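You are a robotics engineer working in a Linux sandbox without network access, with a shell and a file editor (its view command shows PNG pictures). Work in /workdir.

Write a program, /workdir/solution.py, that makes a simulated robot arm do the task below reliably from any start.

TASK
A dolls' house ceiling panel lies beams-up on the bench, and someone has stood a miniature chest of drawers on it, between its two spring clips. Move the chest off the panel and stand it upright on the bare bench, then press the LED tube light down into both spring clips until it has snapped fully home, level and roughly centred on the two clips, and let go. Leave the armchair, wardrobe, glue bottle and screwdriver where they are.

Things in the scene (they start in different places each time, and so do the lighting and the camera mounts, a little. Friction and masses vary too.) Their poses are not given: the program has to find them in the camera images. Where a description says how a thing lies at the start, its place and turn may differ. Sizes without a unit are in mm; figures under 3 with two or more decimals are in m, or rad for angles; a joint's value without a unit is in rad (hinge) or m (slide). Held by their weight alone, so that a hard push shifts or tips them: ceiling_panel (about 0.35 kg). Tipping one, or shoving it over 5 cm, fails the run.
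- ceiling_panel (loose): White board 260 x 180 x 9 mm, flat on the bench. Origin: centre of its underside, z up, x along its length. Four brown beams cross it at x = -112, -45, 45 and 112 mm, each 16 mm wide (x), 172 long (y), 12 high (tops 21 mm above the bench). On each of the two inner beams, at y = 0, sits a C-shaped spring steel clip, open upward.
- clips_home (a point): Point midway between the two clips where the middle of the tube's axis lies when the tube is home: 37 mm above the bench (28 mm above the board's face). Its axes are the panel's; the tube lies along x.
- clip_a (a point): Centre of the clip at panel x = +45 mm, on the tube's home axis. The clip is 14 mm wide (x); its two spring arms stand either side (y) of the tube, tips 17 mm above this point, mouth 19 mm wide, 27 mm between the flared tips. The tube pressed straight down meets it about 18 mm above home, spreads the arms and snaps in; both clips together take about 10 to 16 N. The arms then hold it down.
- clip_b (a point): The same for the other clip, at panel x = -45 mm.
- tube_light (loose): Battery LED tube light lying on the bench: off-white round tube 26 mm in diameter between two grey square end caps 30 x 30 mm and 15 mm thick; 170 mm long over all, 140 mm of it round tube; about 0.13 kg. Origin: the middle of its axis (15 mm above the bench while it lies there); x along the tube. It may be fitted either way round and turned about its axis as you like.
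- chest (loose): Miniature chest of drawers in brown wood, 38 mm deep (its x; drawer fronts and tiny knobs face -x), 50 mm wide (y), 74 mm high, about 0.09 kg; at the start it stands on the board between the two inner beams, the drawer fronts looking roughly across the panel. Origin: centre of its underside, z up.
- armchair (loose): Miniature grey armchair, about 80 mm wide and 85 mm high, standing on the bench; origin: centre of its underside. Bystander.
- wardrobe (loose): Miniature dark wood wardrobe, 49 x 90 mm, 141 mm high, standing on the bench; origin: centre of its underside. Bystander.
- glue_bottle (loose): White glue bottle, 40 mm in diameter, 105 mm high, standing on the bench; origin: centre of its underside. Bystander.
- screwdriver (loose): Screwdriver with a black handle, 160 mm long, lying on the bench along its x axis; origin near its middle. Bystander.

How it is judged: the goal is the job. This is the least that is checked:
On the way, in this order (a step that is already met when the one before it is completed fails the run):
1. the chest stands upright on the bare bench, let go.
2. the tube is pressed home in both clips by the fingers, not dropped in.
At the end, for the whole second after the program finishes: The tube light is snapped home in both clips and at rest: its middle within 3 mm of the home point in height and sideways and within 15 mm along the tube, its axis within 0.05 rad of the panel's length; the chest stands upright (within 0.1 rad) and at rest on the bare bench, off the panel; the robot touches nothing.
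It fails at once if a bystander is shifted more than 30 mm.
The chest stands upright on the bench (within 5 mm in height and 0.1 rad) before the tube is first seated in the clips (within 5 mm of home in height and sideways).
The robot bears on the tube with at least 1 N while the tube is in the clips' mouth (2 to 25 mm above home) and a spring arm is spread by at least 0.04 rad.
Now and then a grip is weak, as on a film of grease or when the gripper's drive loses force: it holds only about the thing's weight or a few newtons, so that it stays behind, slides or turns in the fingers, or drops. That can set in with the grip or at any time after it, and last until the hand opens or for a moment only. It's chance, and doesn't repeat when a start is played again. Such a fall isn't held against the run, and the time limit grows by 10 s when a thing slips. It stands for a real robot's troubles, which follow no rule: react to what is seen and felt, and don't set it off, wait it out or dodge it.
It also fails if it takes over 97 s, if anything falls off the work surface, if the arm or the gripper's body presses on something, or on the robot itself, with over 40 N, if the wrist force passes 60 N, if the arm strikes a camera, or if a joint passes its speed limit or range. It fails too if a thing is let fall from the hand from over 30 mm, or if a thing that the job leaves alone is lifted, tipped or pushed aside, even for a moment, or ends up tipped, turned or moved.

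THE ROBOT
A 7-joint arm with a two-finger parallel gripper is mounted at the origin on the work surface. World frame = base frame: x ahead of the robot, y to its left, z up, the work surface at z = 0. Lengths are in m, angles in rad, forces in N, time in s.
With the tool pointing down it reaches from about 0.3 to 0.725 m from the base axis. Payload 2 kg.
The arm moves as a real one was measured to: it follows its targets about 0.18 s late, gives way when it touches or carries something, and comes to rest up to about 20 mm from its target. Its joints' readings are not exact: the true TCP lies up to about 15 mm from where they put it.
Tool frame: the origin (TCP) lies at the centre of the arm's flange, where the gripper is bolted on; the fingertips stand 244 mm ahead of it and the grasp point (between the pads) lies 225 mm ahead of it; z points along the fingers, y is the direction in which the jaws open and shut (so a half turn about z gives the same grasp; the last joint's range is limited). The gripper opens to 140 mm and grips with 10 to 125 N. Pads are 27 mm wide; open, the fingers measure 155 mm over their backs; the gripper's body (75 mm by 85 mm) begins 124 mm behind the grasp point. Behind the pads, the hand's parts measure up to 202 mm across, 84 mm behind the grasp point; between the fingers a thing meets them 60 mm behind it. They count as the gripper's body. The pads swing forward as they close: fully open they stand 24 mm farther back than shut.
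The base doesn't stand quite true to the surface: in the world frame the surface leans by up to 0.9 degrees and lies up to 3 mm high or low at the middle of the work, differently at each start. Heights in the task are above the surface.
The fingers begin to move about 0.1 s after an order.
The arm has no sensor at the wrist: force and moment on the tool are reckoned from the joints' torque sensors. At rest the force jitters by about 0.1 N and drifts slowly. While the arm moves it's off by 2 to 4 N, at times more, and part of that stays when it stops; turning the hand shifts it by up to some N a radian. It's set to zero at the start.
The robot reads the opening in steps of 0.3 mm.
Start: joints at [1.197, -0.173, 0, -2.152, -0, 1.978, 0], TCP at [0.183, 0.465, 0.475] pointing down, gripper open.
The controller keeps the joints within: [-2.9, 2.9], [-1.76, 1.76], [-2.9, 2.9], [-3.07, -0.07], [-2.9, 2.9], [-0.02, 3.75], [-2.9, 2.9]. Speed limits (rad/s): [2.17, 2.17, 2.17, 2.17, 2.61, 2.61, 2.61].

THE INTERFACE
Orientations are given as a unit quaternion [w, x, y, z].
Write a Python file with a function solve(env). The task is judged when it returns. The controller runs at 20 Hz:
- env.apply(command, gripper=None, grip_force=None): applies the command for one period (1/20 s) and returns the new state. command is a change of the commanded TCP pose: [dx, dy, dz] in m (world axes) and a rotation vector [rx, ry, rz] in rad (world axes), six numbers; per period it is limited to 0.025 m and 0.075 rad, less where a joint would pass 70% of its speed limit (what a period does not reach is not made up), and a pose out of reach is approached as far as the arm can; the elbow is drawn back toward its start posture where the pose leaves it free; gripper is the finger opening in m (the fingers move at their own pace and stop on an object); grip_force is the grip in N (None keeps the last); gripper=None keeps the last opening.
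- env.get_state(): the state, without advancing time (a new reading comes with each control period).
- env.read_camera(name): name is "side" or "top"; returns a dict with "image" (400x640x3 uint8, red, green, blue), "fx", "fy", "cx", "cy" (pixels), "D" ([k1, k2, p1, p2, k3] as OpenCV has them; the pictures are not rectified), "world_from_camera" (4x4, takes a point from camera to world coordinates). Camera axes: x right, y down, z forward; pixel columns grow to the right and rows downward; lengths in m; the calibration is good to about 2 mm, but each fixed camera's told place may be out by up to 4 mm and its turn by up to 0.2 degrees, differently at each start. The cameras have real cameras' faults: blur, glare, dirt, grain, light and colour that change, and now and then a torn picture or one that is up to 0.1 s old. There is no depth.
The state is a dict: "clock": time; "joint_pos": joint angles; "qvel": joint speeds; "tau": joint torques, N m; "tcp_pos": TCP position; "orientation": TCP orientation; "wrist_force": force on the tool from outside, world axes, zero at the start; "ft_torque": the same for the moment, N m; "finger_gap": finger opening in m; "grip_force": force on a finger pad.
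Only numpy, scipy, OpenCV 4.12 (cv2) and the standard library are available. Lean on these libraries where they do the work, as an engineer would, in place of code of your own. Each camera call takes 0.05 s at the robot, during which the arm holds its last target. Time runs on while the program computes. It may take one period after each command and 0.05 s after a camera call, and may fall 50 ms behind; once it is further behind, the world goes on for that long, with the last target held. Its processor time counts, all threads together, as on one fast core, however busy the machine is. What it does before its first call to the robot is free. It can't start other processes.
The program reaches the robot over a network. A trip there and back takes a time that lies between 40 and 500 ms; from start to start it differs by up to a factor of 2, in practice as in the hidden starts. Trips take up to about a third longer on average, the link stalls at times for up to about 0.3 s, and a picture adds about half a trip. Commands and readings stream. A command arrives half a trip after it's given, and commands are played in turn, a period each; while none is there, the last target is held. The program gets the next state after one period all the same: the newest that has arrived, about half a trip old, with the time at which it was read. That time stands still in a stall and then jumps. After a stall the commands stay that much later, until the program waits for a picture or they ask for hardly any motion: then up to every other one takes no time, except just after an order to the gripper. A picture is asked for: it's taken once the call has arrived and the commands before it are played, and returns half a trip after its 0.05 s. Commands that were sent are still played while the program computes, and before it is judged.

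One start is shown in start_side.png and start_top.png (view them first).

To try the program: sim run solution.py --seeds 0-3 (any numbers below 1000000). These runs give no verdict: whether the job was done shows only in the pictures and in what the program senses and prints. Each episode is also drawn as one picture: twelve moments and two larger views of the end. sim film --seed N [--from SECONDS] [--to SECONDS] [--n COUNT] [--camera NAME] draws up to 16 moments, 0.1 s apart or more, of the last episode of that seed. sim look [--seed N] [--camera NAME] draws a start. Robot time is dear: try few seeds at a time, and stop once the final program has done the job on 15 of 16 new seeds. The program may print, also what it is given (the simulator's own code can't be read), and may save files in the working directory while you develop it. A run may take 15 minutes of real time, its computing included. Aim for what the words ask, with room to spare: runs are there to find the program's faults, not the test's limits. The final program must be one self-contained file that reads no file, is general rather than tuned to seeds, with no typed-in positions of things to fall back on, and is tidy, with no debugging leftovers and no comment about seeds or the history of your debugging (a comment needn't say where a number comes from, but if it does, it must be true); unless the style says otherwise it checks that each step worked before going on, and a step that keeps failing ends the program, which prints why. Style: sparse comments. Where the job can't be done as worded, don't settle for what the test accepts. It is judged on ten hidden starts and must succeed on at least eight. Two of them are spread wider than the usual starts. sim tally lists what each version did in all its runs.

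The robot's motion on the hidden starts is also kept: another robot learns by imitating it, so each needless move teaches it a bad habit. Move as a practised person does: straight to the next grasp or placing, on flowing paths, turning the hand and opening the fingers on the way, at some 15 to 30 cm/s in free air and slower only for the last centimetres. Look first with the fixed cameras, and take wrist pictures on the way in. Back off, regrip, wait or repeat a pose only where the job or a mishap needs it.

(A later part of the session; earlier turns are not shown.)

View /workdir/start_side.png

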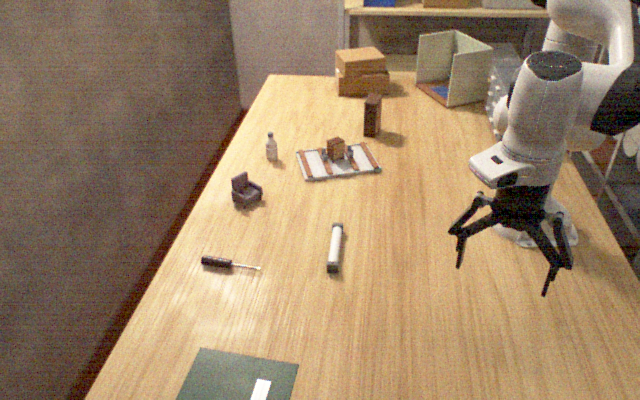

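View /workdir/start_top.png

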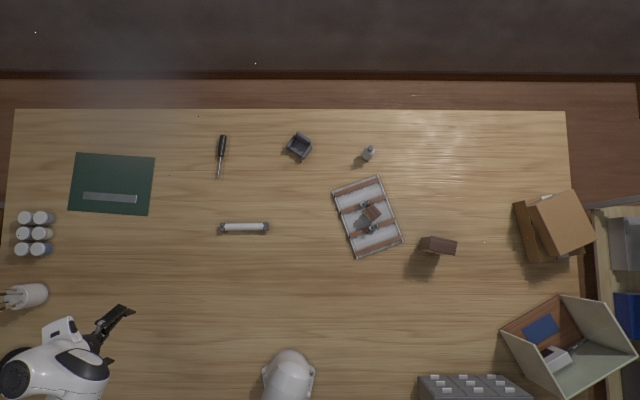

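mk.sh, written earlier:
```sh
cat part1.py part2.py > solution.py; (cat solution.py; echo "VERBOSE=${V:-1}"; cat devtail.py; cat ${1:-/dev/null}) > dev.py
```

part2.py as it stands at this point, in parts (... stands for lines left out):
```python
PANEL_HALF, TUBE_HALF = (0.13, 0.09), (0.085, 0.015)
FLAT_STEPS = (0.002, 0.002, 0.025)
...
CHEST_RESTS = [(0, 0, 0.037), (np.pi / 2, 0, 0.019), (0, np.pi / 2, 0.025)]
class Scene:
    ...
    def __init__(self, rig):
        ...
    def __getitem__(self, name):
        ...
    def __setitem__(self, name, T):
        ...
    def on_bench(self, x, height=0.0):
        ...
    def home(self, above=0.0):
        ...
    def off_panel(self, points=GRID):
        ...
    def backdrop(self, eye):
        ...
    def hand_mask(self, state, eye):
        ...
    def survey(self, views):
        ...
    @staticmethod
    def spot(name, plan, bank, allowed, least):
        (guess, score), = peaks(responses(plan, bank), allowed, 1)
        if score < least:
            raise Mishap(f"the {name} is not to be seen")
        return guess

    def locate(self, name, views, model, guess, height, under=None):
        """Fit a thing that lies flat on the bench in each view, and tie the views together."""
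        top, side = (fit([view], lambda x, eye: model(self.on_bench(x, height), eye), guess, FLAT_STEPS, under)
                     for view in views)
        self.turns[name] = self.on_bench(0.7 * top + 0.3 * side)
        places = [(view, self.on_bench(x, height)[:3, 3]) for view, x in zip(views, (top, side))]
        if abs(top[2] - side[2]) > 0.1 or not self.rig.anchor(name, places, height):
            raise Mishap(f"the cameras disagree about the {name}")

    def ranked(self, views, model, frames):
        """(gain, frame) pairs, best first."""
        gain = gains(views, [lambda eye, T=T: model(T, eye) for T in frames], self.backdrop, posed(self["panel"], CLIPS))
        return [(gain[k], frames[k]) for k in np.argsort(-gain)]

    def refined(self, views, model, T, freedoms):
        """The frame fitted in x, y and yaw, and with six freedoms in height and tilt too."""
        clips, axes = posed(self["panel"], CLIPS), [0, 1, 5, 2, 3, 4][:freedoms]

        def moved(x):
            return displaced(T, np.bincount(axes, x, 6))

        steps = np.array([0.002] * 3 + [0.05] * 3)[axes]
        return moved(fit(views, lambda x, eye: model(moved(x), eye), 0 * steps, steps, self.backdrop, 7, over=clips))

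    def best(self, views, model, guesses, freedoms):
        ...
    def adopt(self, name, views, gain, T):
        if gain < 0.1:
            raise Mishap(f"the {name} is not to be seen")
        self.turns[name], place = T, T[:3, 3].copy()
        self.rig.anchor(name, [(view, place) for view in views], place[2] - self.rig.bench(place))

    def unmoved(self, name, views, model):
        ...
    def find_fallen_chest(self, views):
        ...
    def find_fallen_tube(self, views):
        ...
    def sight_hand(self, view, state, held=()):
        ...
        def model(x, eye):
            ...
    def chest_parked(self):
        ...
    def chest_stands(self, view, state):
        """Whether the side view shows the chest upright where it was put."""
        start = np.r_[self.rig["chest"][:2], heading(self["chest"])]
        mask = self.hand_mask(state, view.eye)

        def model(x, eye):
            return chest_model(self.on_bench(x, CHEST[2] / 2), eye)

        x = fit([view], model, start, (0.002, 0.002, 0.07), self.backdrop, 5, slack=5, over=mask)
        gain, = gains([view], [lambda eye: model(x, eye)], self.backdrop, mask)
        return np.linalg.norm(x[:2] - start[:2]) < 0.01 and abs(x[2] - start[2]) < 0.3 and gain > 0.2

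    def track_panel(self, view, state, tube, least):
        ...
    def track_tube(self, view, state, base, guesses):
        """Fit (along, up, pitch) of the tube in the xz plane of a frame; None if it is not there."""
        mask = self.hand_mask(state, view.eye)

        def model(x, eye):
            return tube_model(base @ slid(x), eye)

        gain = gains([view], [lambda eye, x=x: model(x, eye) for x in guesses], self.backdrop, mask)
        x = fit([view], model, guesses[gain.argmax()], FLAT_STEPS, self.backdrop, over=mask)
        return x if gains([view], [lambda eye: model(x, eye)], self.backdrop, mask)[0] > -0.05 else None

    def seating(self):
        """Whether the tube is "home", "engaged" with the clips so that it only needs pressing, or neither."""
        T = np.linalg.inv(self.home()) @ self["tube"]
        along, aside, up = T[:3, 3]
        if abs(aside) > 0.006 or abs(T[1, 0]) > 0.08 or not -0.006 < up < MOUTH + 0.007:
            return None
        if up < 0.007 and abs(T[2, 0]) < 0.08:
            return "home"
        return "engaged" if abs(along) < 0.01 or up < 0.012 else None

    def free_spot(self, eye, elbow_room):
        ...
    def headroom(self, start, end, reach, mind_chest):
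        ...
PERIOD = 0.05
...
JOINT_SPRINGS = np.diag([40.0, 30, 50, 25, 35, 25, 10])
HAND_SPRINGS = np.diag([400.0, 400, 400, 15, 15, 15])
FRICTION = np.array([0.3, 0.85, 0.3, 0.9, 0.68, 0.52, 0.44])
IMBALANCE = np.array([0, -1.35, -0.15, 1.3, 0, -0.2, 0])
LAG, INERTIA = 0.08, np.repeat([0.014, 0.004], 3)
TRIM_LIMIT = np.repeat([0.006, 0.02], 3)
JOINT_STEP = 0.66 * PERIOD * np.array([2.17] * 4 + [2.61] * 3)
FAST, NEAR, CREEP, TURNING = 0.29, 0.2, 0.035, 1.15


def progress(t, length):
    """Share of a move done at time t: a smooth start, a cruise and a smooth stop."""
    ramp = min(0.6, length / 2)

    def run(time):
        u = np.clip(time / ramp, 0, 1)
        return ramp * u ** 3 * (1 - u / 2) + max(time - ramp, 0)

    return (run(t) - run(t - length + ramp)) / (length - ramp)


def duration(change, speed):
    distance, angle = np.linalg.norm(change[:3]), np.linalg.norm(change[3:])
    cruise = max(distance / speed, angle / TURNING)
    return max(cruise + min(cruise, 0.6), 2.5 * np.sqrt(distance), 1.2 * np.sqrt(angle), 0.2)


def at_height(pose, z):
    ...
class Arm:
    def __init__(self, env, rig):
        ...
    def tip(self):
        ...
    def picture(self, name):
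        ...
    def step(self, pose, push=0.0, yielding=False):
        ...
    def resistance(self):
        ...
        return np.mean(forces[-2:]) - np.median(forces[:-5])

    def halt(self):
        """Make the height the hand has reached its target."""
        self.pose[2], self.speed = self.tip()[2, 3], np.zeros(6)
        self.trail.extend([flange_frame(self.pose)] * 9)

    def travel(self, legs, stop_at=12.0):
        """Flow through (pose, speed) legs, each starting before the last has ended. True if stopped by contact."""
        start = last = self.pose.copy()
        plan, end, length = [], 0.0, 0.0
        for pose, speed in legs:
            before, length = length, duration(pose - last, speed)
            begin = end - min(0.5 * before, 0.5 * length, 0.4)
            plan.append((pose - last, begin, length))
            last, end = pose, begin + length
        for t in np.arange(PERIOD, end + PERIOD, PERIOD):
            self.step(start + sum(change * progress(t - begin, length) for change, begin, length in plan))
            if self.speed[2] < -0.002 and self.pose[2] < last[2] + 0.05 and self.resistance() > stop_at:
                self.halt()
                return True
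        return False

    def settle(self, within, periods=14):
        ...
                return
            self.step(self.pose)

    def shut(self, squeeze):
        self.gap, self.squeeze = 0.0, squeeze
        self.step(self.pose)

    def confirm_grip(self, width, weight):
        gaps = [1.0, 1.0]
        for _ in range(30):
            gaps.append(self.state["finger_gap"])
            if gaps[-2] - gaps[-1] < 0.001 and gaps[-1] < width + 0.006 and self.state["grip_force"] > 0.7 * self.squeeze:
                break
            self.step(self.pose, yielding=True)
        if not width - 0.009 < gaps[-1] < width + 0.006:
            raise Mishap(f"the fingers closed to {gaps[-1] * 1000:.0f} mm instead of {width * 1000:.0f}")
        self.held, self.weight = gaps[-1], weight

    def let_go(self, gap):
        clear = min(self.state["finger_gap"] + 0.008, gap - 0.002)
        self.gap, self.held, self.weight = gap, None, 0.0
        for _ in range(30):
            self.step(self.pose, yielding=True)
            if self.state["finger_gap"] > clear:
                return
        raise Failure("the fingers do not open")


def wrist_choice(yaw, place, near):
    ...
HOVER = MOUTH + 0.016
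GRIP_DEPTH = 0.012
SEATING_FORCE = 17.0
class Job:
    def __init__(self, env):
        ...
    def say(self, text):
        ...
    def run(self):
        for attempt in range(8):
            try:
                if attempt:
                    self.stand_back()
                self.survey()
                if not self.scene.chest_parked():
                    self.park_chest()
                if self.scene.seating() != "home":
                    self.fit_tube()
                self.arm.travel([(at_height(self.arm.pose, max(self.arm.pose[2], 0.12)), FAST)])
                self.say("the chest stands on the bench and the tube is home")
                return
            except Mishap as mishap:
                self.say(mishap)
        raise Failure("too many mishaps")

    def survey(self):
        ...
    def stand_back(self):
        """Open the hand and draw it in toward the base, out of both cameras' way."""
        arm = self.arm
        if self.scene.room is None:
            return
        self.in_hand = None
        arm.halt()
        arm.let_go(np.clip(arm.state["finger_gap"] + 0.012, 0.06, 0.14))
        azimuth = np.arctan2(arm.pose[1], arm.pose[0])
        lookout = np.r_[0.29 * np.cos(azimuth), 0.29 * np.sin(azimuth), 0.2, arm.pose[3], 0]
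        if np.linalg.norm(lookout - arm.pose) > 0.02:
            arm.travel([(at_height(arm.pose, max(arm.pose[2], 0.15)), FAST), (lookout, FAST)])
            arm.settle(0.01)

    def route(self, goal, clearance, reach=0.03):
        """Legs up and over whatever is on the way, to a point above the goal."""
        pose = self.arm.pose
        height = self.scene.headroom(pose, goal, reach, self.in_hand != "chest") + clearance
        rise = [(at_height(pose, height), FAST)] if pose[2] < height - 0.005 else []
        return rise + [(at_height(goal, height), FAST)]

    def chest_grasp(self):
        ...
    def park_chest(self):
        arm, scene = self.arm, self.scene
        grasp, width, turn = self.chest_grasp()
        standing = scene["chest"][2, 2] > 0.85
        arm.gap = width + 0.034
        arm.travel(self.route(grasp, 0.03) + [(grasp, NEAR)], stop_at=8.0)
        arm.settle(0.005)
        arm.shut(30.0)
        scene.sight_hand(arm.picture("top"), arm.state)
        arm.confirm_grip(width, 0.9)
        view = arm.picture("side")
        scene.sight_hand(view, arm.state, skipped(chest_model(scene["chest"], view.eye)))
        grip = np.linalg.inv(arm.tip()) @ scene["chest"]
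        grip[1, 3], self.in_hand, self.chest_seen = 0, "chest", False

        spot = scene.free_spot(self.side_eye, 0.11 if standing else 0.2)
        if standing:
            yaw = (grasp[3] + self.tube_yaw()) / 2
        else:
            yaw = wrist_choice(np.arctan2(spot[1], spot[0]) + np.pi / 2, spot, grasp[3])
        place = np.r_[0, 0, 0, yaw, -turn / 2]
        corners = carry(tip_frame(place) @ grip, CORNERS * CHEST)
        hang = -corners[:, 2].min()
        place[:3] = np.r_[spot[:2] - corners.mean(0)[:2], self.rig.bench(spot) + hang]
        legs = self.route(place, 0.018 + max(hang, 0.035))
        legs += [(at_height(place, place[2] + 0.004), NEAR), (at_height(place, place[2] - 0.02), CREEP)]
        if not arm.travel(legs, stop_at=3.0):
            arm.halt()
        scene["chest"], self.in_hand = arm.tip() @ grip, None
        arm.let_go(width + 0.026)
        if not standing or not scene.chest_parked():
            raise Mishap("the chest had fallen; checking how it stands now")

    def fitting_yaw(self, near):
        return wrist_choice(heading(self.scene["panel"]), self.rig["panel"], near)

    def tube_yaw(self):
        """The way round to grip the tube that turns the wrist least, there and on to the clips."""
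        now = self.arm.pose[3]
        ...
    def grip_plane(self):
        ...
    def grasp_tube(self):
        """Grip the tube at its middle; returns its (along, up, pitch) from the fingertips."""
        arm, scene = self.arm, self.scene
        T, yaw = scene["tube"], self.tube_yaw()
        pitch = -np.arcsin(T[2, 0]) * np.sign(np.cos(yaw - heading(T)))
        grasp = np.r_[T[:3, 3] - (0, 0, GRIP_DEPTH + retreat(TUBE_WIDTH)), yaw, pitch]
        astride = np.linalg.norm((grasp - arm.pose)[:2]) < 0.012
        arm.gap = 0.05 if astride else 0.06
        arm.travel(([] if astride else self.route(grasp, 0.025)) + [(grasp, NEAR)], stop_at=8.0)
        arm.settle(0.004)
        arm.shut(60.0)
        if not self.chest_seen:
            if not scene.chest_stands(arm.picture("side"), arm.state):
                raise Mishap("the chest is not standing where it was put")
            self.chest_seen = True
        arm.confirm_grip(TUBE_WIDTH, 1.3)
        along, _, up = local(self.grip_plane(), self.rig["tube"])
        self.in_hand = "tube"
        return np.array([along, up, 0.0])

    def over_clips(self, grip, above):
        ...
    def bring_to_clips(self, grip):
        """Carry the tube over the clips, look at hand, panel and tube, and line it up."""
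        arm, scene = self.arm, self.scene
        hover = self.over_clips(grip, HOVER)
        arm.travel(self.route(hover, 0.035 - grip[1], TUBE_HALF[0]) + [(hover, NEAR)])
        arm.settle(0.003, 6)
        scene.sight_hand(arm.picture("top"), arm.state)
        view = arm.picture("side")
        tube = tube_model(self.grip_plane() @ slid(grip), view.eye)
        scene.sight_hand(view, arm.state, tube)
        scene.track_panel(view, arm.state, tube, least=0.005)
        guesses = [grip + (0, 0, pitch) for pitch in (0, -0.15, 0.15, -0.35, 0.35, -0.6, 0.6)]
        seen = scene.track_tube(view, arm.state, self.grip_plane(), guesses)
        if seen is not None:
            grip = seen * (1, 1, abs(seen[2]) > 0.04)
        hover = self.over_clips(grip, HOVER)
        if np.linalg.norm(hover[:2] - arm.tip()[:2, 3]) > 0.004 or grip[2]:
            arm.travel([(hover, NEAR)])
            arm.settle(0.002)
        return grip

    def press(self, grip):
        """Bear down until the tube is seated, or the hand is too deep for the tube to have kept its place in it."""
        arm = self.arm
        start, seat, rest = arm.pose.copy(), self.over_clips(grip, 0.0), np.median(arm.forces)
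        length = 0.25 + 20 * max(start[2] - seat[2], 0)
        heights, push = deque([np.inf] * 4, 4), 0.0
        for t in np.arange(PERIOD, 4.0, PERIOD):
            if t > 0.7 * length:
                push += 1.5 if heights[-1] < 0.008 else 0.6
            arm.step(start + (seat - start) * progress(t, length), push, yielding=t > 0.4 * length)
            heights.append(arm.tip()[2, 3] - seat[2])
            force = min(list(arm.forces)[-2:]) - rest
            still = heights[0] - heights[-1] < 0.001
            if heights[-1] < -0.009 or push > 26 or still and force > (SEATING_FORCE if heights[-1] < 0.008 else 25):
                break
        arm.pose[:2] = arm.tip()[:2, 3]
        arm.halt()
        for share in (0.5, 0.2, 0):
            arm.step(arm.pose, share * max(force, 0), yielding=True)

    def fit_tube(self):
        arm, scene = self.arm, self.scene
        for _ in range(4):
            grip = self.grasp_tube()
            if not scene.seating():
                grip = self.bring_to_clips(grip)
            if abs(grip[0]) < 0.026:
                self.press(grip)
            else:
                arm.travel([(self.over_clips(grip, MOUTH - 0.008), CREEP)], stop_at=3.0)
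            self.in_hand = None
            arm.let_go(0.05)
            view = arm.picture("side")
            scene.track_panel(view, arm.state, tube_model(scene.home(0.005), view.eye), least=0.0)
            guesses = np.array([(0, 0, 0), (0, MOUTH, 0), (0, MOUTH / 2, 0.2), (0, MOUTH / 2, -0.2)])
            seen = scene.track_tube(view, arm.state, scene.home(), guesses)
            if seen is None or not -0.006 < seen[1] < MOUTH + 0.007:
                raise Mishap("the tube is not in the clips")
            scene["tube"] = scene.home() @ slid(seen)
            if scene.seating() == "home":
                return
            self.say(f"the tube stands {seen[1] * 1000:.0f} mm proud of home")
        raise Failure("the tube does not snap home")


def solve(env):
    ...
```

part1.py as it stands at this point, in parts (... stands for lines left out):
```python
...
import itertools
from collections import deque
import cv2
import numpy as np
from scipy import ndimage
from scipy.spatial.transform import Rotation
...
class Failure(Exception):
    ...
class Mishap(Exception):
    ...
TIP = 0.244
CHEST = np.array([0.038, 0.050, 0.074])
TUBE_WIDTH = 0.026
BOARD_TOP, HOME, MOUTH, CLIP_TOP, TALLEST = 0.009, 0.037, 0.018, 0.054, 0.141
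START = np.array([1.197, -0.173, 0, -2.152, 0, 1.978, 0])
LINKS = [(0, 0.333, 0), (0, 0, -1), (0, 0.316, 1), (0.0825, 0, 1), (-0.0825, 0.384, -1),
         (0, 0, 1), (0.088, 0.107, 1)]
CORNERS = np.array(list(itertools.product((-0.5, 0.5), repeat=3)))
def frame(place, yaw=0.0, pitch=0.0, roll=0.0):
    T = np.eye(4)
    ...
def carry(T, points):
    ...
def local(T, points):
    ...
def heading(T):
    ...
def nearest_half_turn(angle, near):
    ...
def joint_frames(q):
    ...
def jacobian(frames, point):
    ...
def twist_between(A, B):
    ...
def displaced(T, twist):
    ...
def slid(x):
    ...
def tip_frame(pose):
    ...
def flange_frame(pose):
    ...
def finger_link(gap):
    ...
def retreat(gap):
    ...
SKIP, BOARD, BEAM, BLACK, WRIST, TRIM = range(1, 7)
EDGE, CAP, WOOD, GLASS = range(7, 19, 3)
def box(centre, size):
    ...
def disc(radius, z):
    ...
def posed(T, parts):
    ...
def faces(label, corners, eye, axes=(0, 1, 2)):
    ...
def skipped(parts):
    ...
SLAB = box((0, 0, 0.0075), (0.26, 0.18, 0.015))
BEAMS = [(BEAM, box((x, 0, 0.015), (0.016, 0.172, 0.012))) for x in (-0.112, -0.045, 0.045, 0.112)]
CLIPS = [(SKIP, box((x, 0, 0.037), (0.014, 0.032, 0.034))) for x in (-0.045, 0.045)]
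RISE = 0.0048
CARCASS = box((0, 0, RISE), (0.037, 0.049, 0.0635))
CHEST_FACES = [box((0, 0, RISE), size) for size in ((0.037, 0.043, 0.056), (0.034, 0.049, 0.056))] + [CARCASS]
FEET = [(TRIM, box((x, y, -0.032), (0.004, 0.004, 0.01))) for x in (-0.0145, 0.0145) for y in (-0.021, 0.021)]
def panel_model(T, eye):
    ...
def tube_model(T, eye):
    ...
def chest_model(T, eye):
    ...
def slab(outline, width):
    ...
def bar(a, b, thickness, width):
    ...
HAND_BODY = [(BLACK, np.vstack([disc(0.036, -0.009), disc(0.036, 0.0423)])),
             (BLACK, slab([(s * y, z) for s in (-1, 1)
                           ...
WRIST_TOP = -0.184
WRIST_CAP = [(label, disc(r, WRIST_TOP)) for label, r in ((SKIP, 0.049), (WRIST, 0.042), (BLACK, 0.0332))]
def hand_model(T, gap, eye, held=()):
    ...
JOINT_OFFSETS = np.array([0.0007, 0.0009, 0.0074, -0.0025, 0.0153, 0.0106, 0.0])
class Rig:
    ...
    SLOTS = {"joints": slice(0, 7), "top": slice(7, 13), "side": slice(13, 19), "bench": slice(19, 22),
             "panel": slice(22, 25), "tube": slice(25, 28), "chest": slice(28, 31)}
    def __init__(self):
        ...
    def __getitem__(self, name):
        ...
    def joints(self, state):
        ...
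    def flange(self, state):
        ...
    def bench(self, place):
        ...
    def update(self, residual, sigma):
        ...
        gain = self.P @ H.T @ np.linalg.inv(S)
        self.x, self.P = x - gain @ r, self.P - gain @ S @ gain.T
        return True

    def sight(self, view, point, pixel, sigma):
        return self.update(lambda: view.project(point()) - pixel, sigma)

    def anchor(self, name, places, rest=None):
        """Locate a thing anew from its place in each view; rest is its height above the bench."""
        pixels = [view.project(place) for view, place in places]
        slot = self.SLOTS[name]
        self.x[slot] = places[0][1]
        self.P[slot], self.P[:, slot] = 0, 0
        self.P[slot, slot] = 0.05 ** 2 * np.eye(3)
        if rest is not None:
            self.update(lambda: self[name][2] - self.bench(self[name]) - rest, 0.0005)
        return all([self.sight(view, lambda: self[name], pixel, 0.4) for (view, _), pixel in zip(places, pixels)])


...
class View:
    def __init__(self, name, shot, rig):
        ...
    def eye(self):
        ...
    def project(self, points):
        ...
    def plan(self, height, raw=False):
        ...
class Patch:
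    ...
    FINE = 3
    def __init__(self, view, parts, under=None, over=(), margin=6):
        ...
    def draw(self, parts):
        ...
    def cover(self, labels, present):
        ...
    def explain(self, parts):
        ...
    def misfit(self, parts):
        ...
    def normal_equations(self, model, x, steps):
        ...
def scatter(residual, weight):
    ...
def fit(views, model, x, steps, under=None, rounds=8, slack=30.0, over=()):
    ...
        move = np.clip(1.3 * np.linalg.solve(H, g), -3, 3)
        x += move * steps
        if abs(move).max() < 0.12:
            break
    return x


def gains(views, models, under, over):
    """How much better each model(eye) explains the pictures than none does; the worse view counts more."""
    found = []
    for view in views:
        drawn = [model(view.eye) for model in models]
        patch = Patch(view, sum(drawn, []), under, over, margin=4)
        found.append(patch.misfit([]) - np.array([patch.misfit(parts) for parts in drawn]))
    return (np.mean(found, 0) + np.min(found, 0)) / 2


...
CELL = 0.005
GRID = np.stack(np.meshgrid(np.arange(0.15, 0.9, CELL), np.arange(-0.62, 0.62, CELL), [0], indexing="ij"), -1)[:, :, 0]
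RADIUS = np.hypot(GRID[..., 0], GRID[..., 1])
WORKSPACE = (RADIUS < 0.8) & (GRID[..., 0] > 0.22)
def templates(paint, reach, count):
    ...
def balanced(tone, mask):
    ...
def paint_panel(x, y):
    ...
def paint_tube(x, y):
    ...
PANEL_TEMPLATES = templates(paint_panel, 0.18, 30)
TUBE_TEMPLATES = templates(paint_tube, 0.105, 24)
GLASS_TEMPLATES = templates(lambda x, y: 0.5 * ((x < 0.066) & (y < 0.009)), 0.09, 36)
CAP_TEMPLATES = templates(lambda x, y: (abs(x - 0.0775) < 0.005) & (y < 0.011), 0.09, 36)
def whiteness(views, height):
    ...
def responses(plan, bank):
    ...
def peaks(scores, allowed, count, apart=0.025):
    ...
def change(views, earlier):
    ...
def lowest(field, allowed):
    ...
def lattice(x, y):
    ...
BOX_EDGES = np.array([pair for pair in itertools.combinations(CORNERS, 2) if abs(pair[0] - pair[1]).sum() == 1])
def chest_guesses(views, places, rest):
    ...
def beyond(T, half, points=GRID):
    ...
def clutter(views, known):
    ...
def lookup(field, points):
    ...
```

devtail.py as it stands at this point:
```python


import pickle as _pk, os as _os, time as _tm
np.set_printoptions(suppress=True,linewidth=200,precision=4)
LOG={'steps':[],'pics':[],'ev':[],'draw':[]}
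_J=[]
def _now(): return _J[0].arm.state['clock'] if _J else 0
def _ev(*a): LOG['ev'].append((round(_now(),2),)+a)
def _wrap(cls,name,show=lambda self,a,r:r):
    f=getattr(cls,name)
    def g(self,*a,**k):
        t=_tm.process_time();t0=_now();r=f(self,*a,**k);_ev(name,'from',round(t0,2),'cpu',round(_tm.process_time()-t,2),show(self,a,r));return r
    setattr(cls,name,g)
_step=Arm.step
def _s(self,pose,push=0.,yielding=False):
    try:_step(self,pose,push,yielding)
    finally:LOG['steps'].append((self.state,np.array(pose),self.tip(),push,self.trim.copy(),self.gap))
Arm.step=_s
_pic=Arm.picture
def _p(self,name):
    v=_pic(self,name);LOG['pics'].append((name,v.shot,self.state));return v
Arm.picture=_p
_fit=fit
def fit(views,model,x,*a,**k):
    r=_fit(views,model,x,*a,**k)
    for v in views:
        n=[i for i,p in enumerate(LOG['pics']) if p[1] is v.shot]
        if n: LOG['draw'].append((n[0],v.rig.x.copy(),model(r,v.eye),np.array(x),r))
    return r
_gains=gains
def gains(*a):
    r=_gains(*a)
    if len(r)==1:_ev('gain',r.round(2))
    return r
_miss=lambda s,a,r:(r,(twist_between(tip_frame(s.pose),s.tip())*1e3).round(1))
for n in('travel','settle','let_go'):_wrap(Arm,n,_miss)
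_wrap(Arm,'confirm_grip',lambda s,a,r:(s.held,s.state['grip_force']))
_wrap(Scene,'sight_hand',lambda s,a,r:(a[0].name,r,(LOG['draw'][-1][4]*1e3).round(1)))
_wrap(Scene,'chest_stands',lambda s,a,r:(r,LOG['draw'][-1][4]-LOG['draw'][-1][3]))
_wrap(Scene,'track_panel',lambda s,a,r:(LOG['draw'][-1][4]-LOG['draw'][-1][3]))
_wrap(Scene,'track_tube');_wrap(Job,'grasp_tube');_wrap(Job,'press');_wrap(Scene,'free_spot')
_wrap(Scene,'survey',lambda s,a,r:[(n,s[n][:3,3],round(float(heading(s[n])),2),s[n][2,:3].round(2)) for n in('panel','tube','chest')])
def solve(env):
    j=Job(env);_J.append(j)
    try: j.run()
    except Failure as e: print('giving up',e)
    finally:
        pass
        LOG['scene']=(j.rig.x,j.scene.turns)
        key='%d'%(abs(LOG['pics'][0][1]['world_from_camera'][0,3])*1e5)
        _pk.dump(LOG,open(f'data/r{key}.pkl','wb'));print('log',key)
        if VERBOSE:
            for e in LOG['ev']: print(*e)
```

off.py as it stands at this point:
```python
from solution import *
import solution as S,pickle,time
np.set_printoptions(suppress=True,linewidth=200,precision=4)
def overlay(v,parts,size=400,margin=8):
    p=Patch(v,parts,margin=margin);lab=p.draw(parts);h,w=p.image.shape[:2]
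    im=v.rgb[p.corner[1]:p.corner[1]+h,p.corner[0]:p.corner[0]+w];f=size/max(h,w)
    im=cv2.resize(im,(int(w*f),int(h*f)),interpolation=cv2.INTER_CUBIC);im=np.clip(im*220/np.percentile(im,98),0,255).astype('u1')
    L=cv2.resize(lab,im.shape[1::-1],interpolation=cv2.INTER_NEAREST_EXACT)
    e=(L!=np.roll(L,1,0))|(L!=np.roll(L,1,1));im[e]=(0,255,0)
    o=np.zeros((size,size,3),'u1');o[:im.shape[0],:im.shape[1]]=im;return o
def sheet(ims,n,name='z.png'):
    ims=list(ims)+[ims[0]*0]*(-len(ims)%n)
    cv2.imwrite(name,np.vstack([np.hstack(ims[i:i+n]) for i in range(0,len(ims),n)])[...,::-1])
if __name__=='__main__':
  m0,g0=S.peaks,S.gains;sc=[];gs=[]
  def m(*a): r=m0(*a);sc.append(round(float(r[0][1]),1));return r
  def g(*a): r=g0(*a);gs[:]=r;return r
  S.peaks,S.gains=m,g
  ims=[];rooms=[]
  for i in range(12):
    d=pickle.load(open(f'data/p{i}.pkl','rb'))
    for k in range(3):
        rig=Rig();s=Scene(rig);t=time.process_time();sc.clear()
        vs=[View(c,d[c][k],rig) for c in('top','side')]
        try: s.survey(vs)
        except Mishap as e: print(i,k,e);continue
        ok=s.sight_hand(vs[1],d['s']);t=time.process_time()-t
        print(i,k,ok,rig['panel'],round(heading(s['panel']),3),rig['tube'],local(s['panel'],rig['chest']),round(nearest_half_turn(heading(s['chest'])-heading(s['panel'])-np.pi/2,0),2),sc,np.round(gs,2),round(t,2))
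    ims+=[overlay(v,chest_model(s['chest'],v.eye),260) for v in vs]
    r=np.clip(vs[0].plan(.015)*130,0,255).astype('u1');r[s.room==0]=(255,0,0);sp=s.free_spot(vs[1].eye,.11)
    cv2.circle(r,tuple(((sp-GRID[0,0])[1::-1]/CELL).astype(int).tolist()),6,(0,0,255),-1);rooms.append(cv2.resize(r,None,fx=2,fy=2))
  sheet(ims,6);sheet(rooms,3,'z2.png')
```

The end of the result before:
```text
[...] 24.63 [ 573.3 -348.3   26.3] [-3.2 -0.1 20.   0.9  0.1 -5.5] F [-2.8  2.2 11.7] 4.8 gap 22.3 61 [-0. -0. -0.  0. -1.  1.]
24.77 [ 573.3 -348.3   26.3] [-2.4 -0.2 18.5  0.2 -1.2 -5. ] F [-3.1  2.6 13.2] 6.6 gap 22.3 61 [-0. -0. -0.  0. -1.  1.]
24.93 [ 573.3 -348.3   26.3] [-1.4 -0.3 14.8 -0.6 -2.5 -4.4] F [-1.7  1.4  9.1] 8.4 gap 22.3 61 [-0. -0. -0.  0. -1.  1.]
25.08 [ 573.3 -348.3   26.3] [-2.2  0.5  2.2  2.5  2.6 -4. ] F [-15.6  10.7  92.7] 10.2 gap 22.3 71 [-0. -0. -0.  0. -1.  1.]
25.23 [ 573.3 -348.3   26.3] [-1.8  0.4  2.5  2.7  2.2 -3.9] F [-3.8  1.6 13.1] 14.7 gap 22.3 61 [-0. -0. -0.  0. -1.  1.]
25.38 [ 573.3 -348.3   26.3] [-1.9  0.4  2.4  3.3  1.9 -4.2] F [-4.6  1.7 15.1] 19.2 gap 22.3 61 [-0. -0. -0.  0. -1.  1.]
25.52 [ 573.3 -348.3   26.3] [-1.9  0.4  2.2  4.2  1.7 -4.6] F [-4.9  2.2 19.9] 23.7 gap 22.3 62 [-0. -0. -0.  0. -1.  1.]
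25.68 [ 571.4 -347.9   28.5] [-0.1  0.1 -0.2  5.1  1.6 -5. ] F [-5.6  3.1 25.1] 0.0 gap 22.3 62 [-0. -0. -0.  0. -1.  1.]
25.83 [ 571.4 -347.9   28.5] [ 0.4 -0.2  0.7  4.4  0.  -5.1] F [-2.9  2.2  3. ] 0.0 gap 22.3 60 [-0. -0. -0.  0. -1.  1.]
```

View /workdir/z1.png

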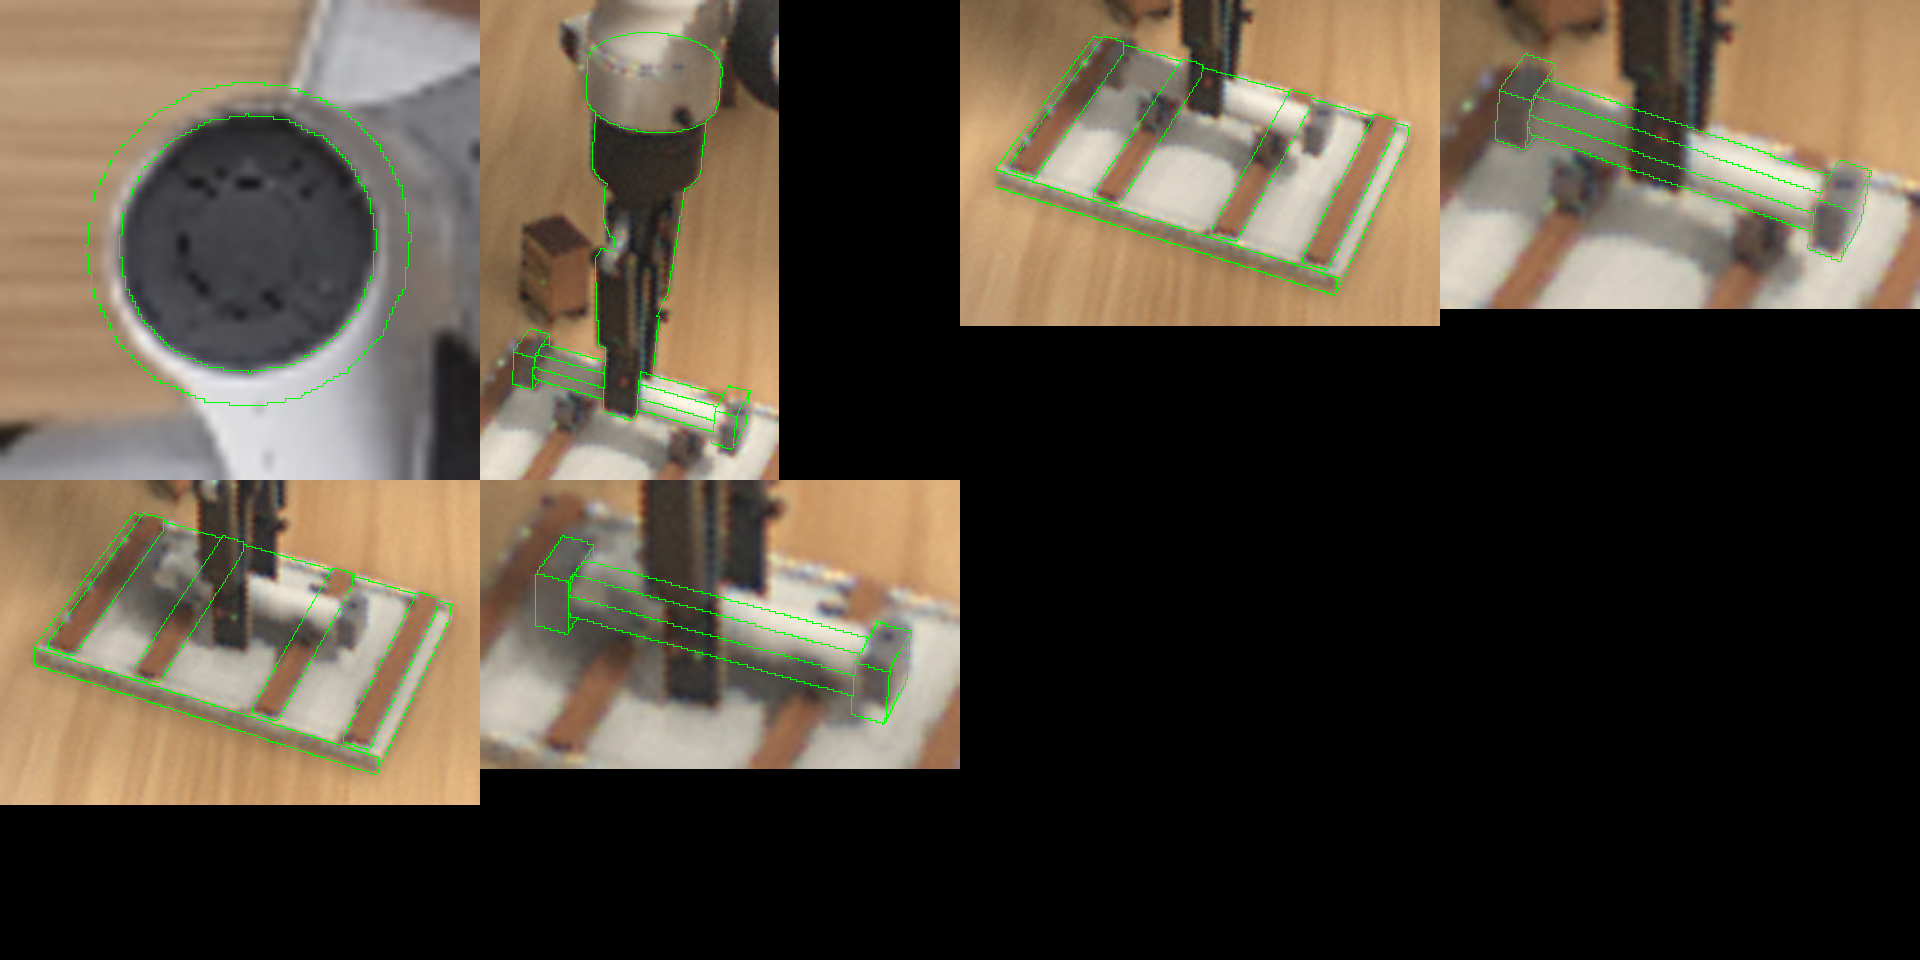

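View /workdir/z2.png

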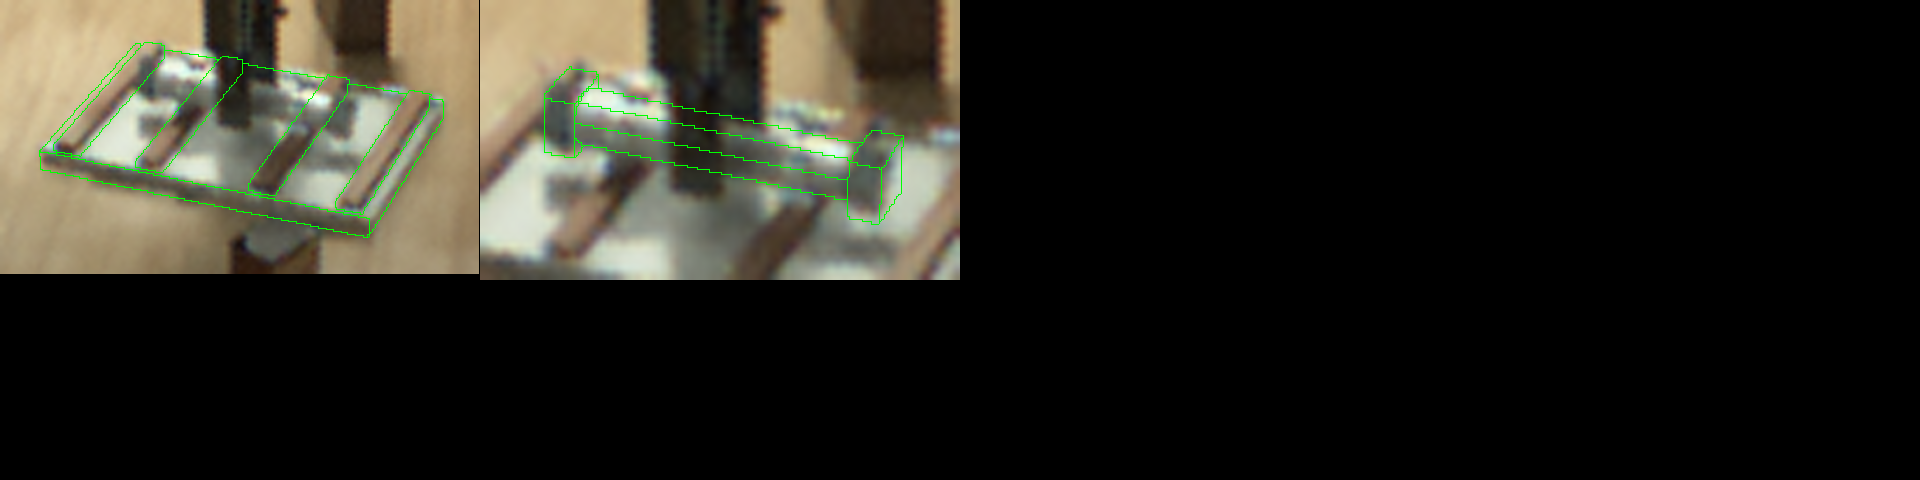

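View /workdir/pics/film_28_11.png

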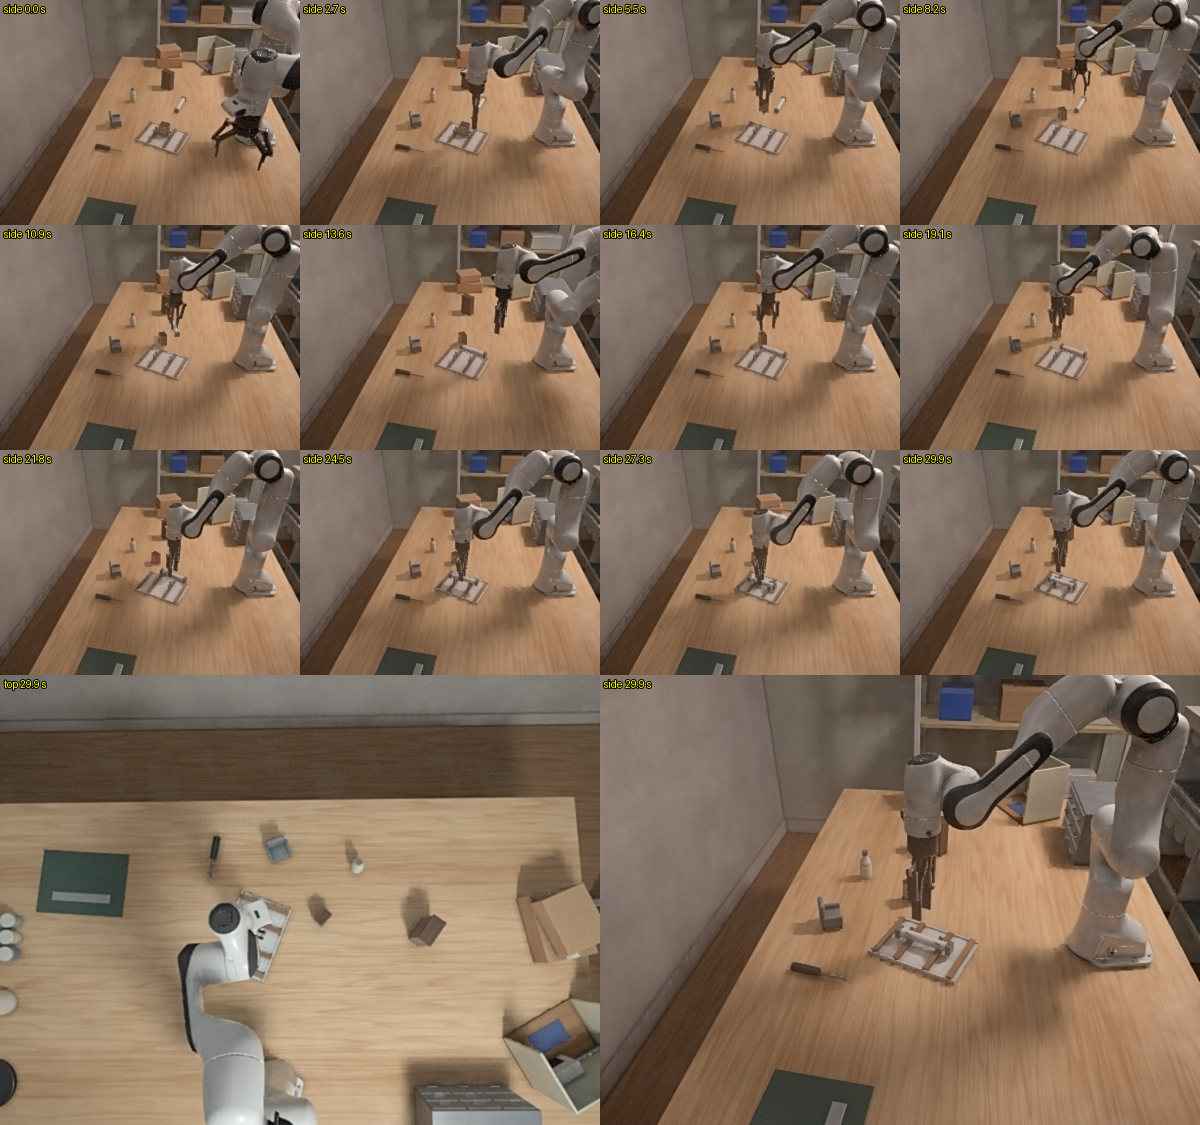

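```bash
cd /workdir; python3 - <<'E'
s=open('part2.py').read()
def rep(a,b):
    global s
    assert a in s,a
    s=s.replace(a,b)
def between(a,b,new):
    global s
    i=s.index(a);j=s.index(b,i);s=s[:i]+new+s[j:]
between("    def locate(","    def ranked(",'''    def locate(self, name, views, model, guess, height, under=None):
        """Fit a thing that lies flat on the bench in each view, trusting the clearer view more."""
        def drawn(x, eye):
            return model(self.on_bench(x, height), eye)

        found = []
        for view in views:
            x = fit([view], drawn, guess, FLAT_STEPS, under)
            found.append((gains([view], [lambda eye: drawn(x, eye)], under)[0], view, x))
        found.sort(key=lambda item: -item[0])
        gain, _, best = found[0]
        if gain < 0.1:
            raise Mishap(f"the {name} is not to be seen")
        found = [item for item in found if item[0] > 0.05 and abs(item[2][2] - best[2]) < 0.1]
        self.turns[name] = self.on_bench(np.average([x for _, _, x in found], 0, [gain for gain, _, _ in found]))
        self.rig.anchor(name, [(view, self.on_bench(x, height)[:3, 3], 0.35 / min(1, gain + 0.2))
                               for gain, view, x in found], height)

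''')
rep("[(view, place) for view in views]","[(view, place, 0.4) for view in views]")
rep('''        """Whether the side view shows the chest upright where it was put."""
        start = np.r_[self.rig["chest"][:2], heading(self["chest"])]
        mask = self.hand_mask(state, view.eye)
''','''        """Whether the side view shows the chest upright where it was put; None if the hand hides it."""
        start = np.r_[self.rig["chest"][:2], heading(self["chest"])]
        mask = self.hand_mask(state, view.eye)
        if Patch(view, chest_model(self["chest"], view.eye), over=mask, margin=0).hidden.mean() > 0.4:
            return None
''')
rep("return np.linalg.norm(x[:2] - start[:2]) < 0.01 and abs(x[2] - start[2]) < 0.3 and gain > 0.2","return bool(np.linalg.norm(x[:2] - start[:2]) < 0.012 and abs(x[2] - start[2]) < 0.35 and gain > 0.2)")
rep("FLAT_STEPS, self.backdrop, over=mask)","FLAT_STEPS, self.backdrop, slack=10, over=mask)")
rep('''    def travel(self, legs, stop_at=12.0):
        """Flow through (pose, speed) legs, each starting before the last has ended. True if stopped by contact."""''',
'''    def travel(self, poses, stop_at=12.0, gap=None):
        """Flow through the poses, setting the fingers on the way; the last descent stops on contact."""''')
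rep('''        for pose, speed in legs:
            before, length = length, duration(pose - last, speed)''','''        for pose in poses:
            before, length = length, duration(pose - last)''')
rep('''            self.step(start + sum(change * progress(t - begin, length) for change, begin, length in plan))
            if self.speed[2] < -0.002 and self.pose[2] < last[2] + 0.05 and self.resistance() > stop_at:
                self.halt()
                return True
        return False
''','''            if gap and t > 0.6:
                self.gap = gap
            self.step(start + sum(change * progress(t - begin, length) for change, begin, length in plan))
            if self.speed[2] < -0.002 and self.pose[2] < last[2] + 0.04 and self.resistance() > stop_at:
                self.halt()
                return

    def touch_down(self, lowest_z):
        """Creep down until what is held rests on something."""
        heights = deque([np.inf] * 3, 3)
        while self.pose[2] > lowest_z:
            self.step(at_height(self.pose, self.pose[2] - CREEP * PERIOD))
            heights.append(self.tip()[2, 3])
            if self.resistance() > 2.5 and heights[0] - heights[-1] < 0.0015:
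                break
        self.halt()
''')
rep("def duration(change, speed):","def duration(change):");rep("distance / speed","distance / CRUISE")
rep("FAST, NEAR, CREEP, TURNING = 0.29, 0.2, 0.035, 1.15","CRUISE, CREEP, TURNING = 0.29, 0.03, 1.15")
between("    def confirm_grip","    def let_go",'''    def confirm_grip(self, narrowest, widest, weight):
        """Wait for the fingers to stop; grip once more if they rest on the thing without force."""
        for retry in (True, False):
            gaps = deque([1.0] * 8, 8)
            for _ in range(30):
                gaps.append(self.state["finger_gap"])
                firm = self.state["grip_force"] > 0.7 * self.squeeze
                if gaps[-1] < widest and gaps[-2 if firm else 0] - gaps[-1] < 0.001:
                    break
                self.step(self.pose, yielding=True)
            if not narrowest < gaps[-1] < widest:
                raise Mishap(f"the fingers closed to {gaps[-1] * 1000:.0f} mm, which is not the thing's width")
            if firm:
                self.held, self.weight = gaps[-1], weight
                return
            if retry:
                self.let_go(gaps[-1] + 0.02)
                self.shut(self.squeeze)
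        raise Mishap("the grip has no force")

''')
rep("self.arm.travel([(at_height(self.arm.pose, max(self.arm.pose[2], 0.12)), FAST)])","self.arm.travel([at_height(self.arm.pose, max(self.arm.pose[2], 0.12))])")
rep("[(at_height(arm.pose, max(arm.pose[2], 0.15)), FAST), (lookout, FAST)]","[at_height(arm.pose, max(arm.pose[2], 0.15)), lookout]")
rep('"""Legs up and over','"""Poses up and over');rep("[(at_height(pose, height), FAST)]","[at_height(pose, height)]");rep("[(at_height(goal, height), FAST)]","[at_height(goal, height)]")
rep('''        arm.gap = width + 0.034
        arm.travel(self.route(grasp, 0.03) + [(grasp, NEAR)], stop_at=8.0)''','''        arm.travel(self.route(grasp, 0.03) + [grasp], stop_at=8.0, gap=width + 0.034)''')
rep("arm.confirm_grip(width, 0.9)","arm.confirm_grip(0.031, 0.054, 0.9)");rep("arm.confirm_grip(TUBE_WIDTH, 1.3)","arm.confirm_grip(0.017, 0.032, 1.3)")
between("        legs = self.route(place","        scene[\"chest\"], self.in_hand",'''        arm.travel(self.route(place, 0.018 + max(hang, 0.035)) + [at_height(place, place[2] + 0.003)], stop_at=7.0)
        arm.touch_down(place[2] - 0.025)
''')
rep("arm.let_go(width + 0.026)","arm.let_go(arm.held + 0.028)")
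rep('''        arm.gap = 0.05 if astride else 0.06
        arm.travel(([] if astride else self.route(grasp, 0.025)) + [(grasp, NEAR)], stop_at=8.0)''','''        arm.travel(([] if astride else self.route(grasp, 0.025)) + [grasp], stop_at=8.0, gap=0.056)''')
rep('''            if not scene.chest_stands(arm.picture("side"), arm.state):
                raise Mishap("the chest is not standing where it was put")
            self.chest_seen = True
''','''            self.check_chest(arm.picture("side"))
''')
rep('''    def fitting_yaw(''','''    def check_chest(self, view):
        self.chest_seen = self.scene.chest_stands(view, self.arm.state)
        if self.chest_seen is False:
            raise Mishap("the chest is not standing where it was put")

    def fitting_yaw(''')
s=s.replace("[(hover, NEAR)]","[hover]")
rep('''        """Bear down until the tube is seated, or the hand is too deep for the tube to have kept its place in it."""''','''        """Bear down on the tube. True if it is felt to stop hard at the depth of home."""''')
rep('''            still = heights[0] - heights[-1] < 0.001
            if heights[-1] < -0.009 or push > 26 or still and force > (SEATING_FORCE if heights[-1] < 0.008 else 25):
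''','''            stopped = heights[0] - heights[-1] < 0.001 and force > (SEATING_FORCE if heights[-1] < 0.008 else 25)
            if stopped or heights[-1] < -0.009 or push > 26:
''')
rep('''share * max(force, 0), yielding=True)
''','''share * np.clip(force, 0, 20), yielding=True)
        return stopped and -0.006 < heights[-1] < 0.008
''')
between("            if abs(grip[0]) < 0.026:","            self.in_hand = None\n            arm.let_go(0.05)",'''            felt = False
            if abs(grip[0]) < 0.026:
                felt = self.press(grip)
            else:
                # It has slid too far along to be centred: rest it on the clips and take it by the middle again.
                arm.touch_down(self.over_clips(grip, 0.0)[2])
''')
rep('''            if scene.seating() == "home":
                return
''','''            if scene.seating(0.012 if felt else 0.005) == "home":
                self.check_chest(view)
                return
''')
rep("def seating(self):","def seating(self, tolerance=0.006):");rep("if up < 0.007 and","if up < tolerance and")
rep("if seen is None or not -0.006 < seen[1]","if seen is None or not -0.008 < seen[1]");rep("not -0.006 < up <","not -0.008 < up <")
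open('part2.py','w').write(s)
s=open('part1.py').read()
between("    def anchor(","\n\n# ------",'''    def anchor(self, name, sightings, rest):
        """Locate a thing anew from (view, place, error in pixels) triples; rest is its height above the bench."""
        pixels = [view.project(place) for view, place, _ in sightings]
        slot = self.SLOTS[name]
        self.x[slot] = sightings[0][1]
        self.P[slot], self.P[:, slot] = 0, 0
        self.P[slot, slot] = 0.05 ** 2 * np.eye(3)
        self.update(lambda: self[name][2] - self.bench(self[name]) - rest, 0.0005)
        for (view, _, sigma), pixel in zip(sightings, pixels):
            self.sight(view, lambda: self[name], pixel, sigma)
''')
rep("def gains(views, models, under, over):","def gains(views, models, under, over=()):")
open('part1.py','w').write(s)
s=open('devtail.py').read()
rep("_wrap(Job,'press')","_wrap(Job,'press');_wrap(Arm,'touch_down',_miss)")
rep("        if VERBOSE:","""        st=LOG['steps'];print('weak',[(round(s[0]['clock'],1),round(s[0]['grip_force'])) for a,s in zip(st,st[1:]) if s[5]==0 and a[0]['grip_force']>20 and s[0]['grip_force']<20])
        for e in LOG['ev']:
            if not VERBOSE and e[1] in('chest_stands','track_panel','track_tube','press','grasp_tube'): print(e[0],e[1],e[-1])
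        if VERBOSE:""")
open('devtail.py','w').write(s)
s=open('off.py').read()
rep("r=g0(*a);gs[:]=r;return r","r=g0(*a);gs.extend(r);return r");rep("sc.clear()","sc.clear();gs.clear()")
open('off.py','w').write(s)
E
V=0 sh mk.sh; OMP_NUM_THREADS=1 python3 off.py | awk 'NR%3==1'; sim run dev.py --seeds 20-23
```

```text
0 0 True [0.532  0.1007 0.    ] 2.782 [ 0.6385 -0.0814  0.0144] [-0.0025  0.0291  0.046 ] -0.98 [10.5, 6.4] [1.76 1.8  2.53 1.98 1.29 0.19] 0.6
1 0 True [ 0.5456 -0.1669 -0.0009] 0.064 [0.5674 0.1797 0.0134] [0.0031 0.0059 0.046 ] -1.47 [11.1, 5.2] [2.01 2.51 2.37 1.97 1.45 0.61] 0.69
2 0 True [ 0.5695 -0.1865  0.0008] 0.342 [0.404  0.1957 0.0162] [ 0.0048 -0.0067  0.046 ] -0.15 [12.7, 5.0] [2.03 2.37 2.65 1.99 1.56 0.25] 0.54
3 0 True [ 0.5666  0.1059 -0.001 ] 2.834 [ 0.526  -0.1822  0.0141] [-0.0037  0.0195  0.046 ] 1.44 [10.0, 6.0] [ 1.96  1.56  2.41  1.55  0.88 -0.14] 0.54
4 0 True [0.587  0.1827 0.0006] 2.84 [ 0.5364 -0.1763  0.0144] [0.0019 0.0019 0.046 ] -0.02 [13.2, 6.1] [2.27 1.92 3.02 3.18 1.65 0.49] 0.62
5 0 True [ 0.4143 -0.2622 -0.0016] 2.987 [0.4941 0.0941 0.0156] [-0.0004  0.0236  0.046 ] -0.09 [11.4, 5.0] [2.33 2.46 2.28 2.11 1.15 0.35] 0.53
6 0 True [ 0.5514 -0.2606 -0.0023] 2.937 [0.4068 0.2608 0.0158] [-0.0016 -0.0033  0.046 ] -0.17 [11.4, 7.1] [2.09 1.9  3.21 2.77 1.23 0.32] 0.56
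7 0 True [ 0.4937  0.2423 -0.0017] 0.219 [ 0.4414 -0.1129  0.0147] [-0.0057  0.0442  0.046 ] -1.49 [10.4, 6.7] [2.13 1.42 2.68 3.13 1.32 0.51] 0.74
8 0 True [0.5285 0.2618 0.0004] 3.053 [ 0.6557 -0.2456  0.0134] [-0.0063 -0.0092  0.046 ] -0.41 [11.4, 6.8] [2.22 2.05 2.5  3.26 1.32 0.36] 0.77
9 0 True [ 0.6107 -0.2544 -0.0012] 0.217 [0.454  0.2613 0.0127] [0.0068 0.0131 0.046 ] 0.01 [10.9, 6.3] [2.3  2.5  2.48 2.19 1.8  0.48] 0.55
10 0 True [ 0.4735  0.0812 -0.0021] 2.797 [ 0.384  -0.2536  0.012 ] [0.0026 0.0284 0.046 ] 0.11 [8.4, 3.1] [1.54 1.97 1.89 2.93 0.89 0.21] 0.87
11 0 True [ 0.4915  0.0597 -0.0006] 2.885 [ 0.4615 -0.267   0.0133] [0.0024 0.0362 0.046 ] -1.31 [11.7, 7.4] [2.19 2.22 3.25 3.33 1.53 0.27] 0.69
seed 20: ran (19.27 s, 0.5 s of it while the program computed)
  peaks (forces smoothed over 0.04 s; joint_speed as a share of its limit): {'wrist_N': 20.61, 'joint_speed': 0.43}
  printed:
    17.9 s: the chest stands on the bench and the tube is home
    log 42652
    weak []
    10.89 chest_stands (True, array([-0.0032, -0.    , -0.089 ]))
    11.08 grasp_tube [-0.0007  0.0115  0.    ]
    14.48 track_panel [0.0008 0.0003 0.0029]
    14.48 track_tube [-0.0008  0.0113 -0.0186]
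    16.4 press True
    16.89 track_panel [-0.0003  0.0015  0.003 ]
    16.89 track_tube [-0.0001  0.0037  0.0126]
    16.89 chest_stands (True, array([-0.0033,  0.0011, -0.0706]))
seed 21: ran (17.95 s, 0.62 s of it while the program computed)
  peaks (forces smoothed over 0.04 s; joint_speed as a share of its limit): {'wrist_N': 22.95, 'joint_speed': 0.63}
  printed:
    16.5 s: the chest stands on the bench and the tube is home
    log 45789
    weak []
    9.61 chest_stands (True, array([-0.0001,  0.0009,  0.0382]))
    9.75 grasp_tube [-0.0008  0.0121  0.    ]
    12.77 track_panel [ 0.0002 -0.0001  0.0093]
    12.77 track_tube [-0.0036  0.0129  0.0153]
    15.1 press True
    15.63 track_panel [-0.0008 -0.0004  0.0053]
    15.63 track_tube [-0.0016 -0.0031 -0.0068]
    15.63 chest_stands (None, array([-0.0016, -0.0031, -0.0068]))
seed 22: ran (18.35 s, 0.5 s of it while the program computed)
  peaks (forces smoothed over 0.04 s; joint_speed as a share of its limit): {'wrist_N': 22.94, 'joint_speed': 0.42}
  printed:
    17.0 s: the chest stands on the bench and the tube is home
    log 42140
    weak []
    10.82 chest_stands (True, array([ 0.0012,  0.0022, -0.0556]))
    11.03 grasp_tube [-0.0013  0.0125  0.    ]
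    13.36 track_panel [0.0002 0.0009 0.0043]
    13.36 track_tube [-0.      0.0109 -0.0149]
    15.62 press True
    16.12 track_panel [-0.0008  0.0007  0.0089]
    16.12 track_tube [ 0.0001 -0.0005  0.0073]
    16.12 chest_stands (True, array([0.0011, 0.0017, 0.0267]))
seed 23: ran (17.81 s, 0.69 s of it while the program computed)
  peaks (forces smoothed over 0.04 s; joint_speed as a share of its limit): {'wrist_N': 23.11, 'joint_speed': 0.55}
  printed:
    16.4 s: the chest stands on the bench and the tube is home
    log 42243
    weak []
    9.16 chest_stands (True, array([-0.    ,  0.0002, -0.0143]))
    9.36 grasp_tube [-0.0027  0.0099  0.    ]
    13.03 track_panel [ 0.0001 -0.0001  0.0022]
    13.03 track_tube [-0.0019  0.0161  0.0148]
    15.15 press True
    15.57 track_panel [-0.0002 -0.0004  0.0024]
    15.57 track_tube [-0.0011 -0.0003  0.0128]
    15.57 chest_stands (None, array([-0.0011, -0.0003,  0.0128]))
seed 20 drawn, picture: /workdir/pics/film_32_20.png
seed 21 drawn, picture: /workdir/pics/film_32_21.png
seed 22 drawn, picture: /workdir/pics/film_32_22.png
seed 23 drawn, picture: /workdir/pics/film_32_23.png
4 run
```

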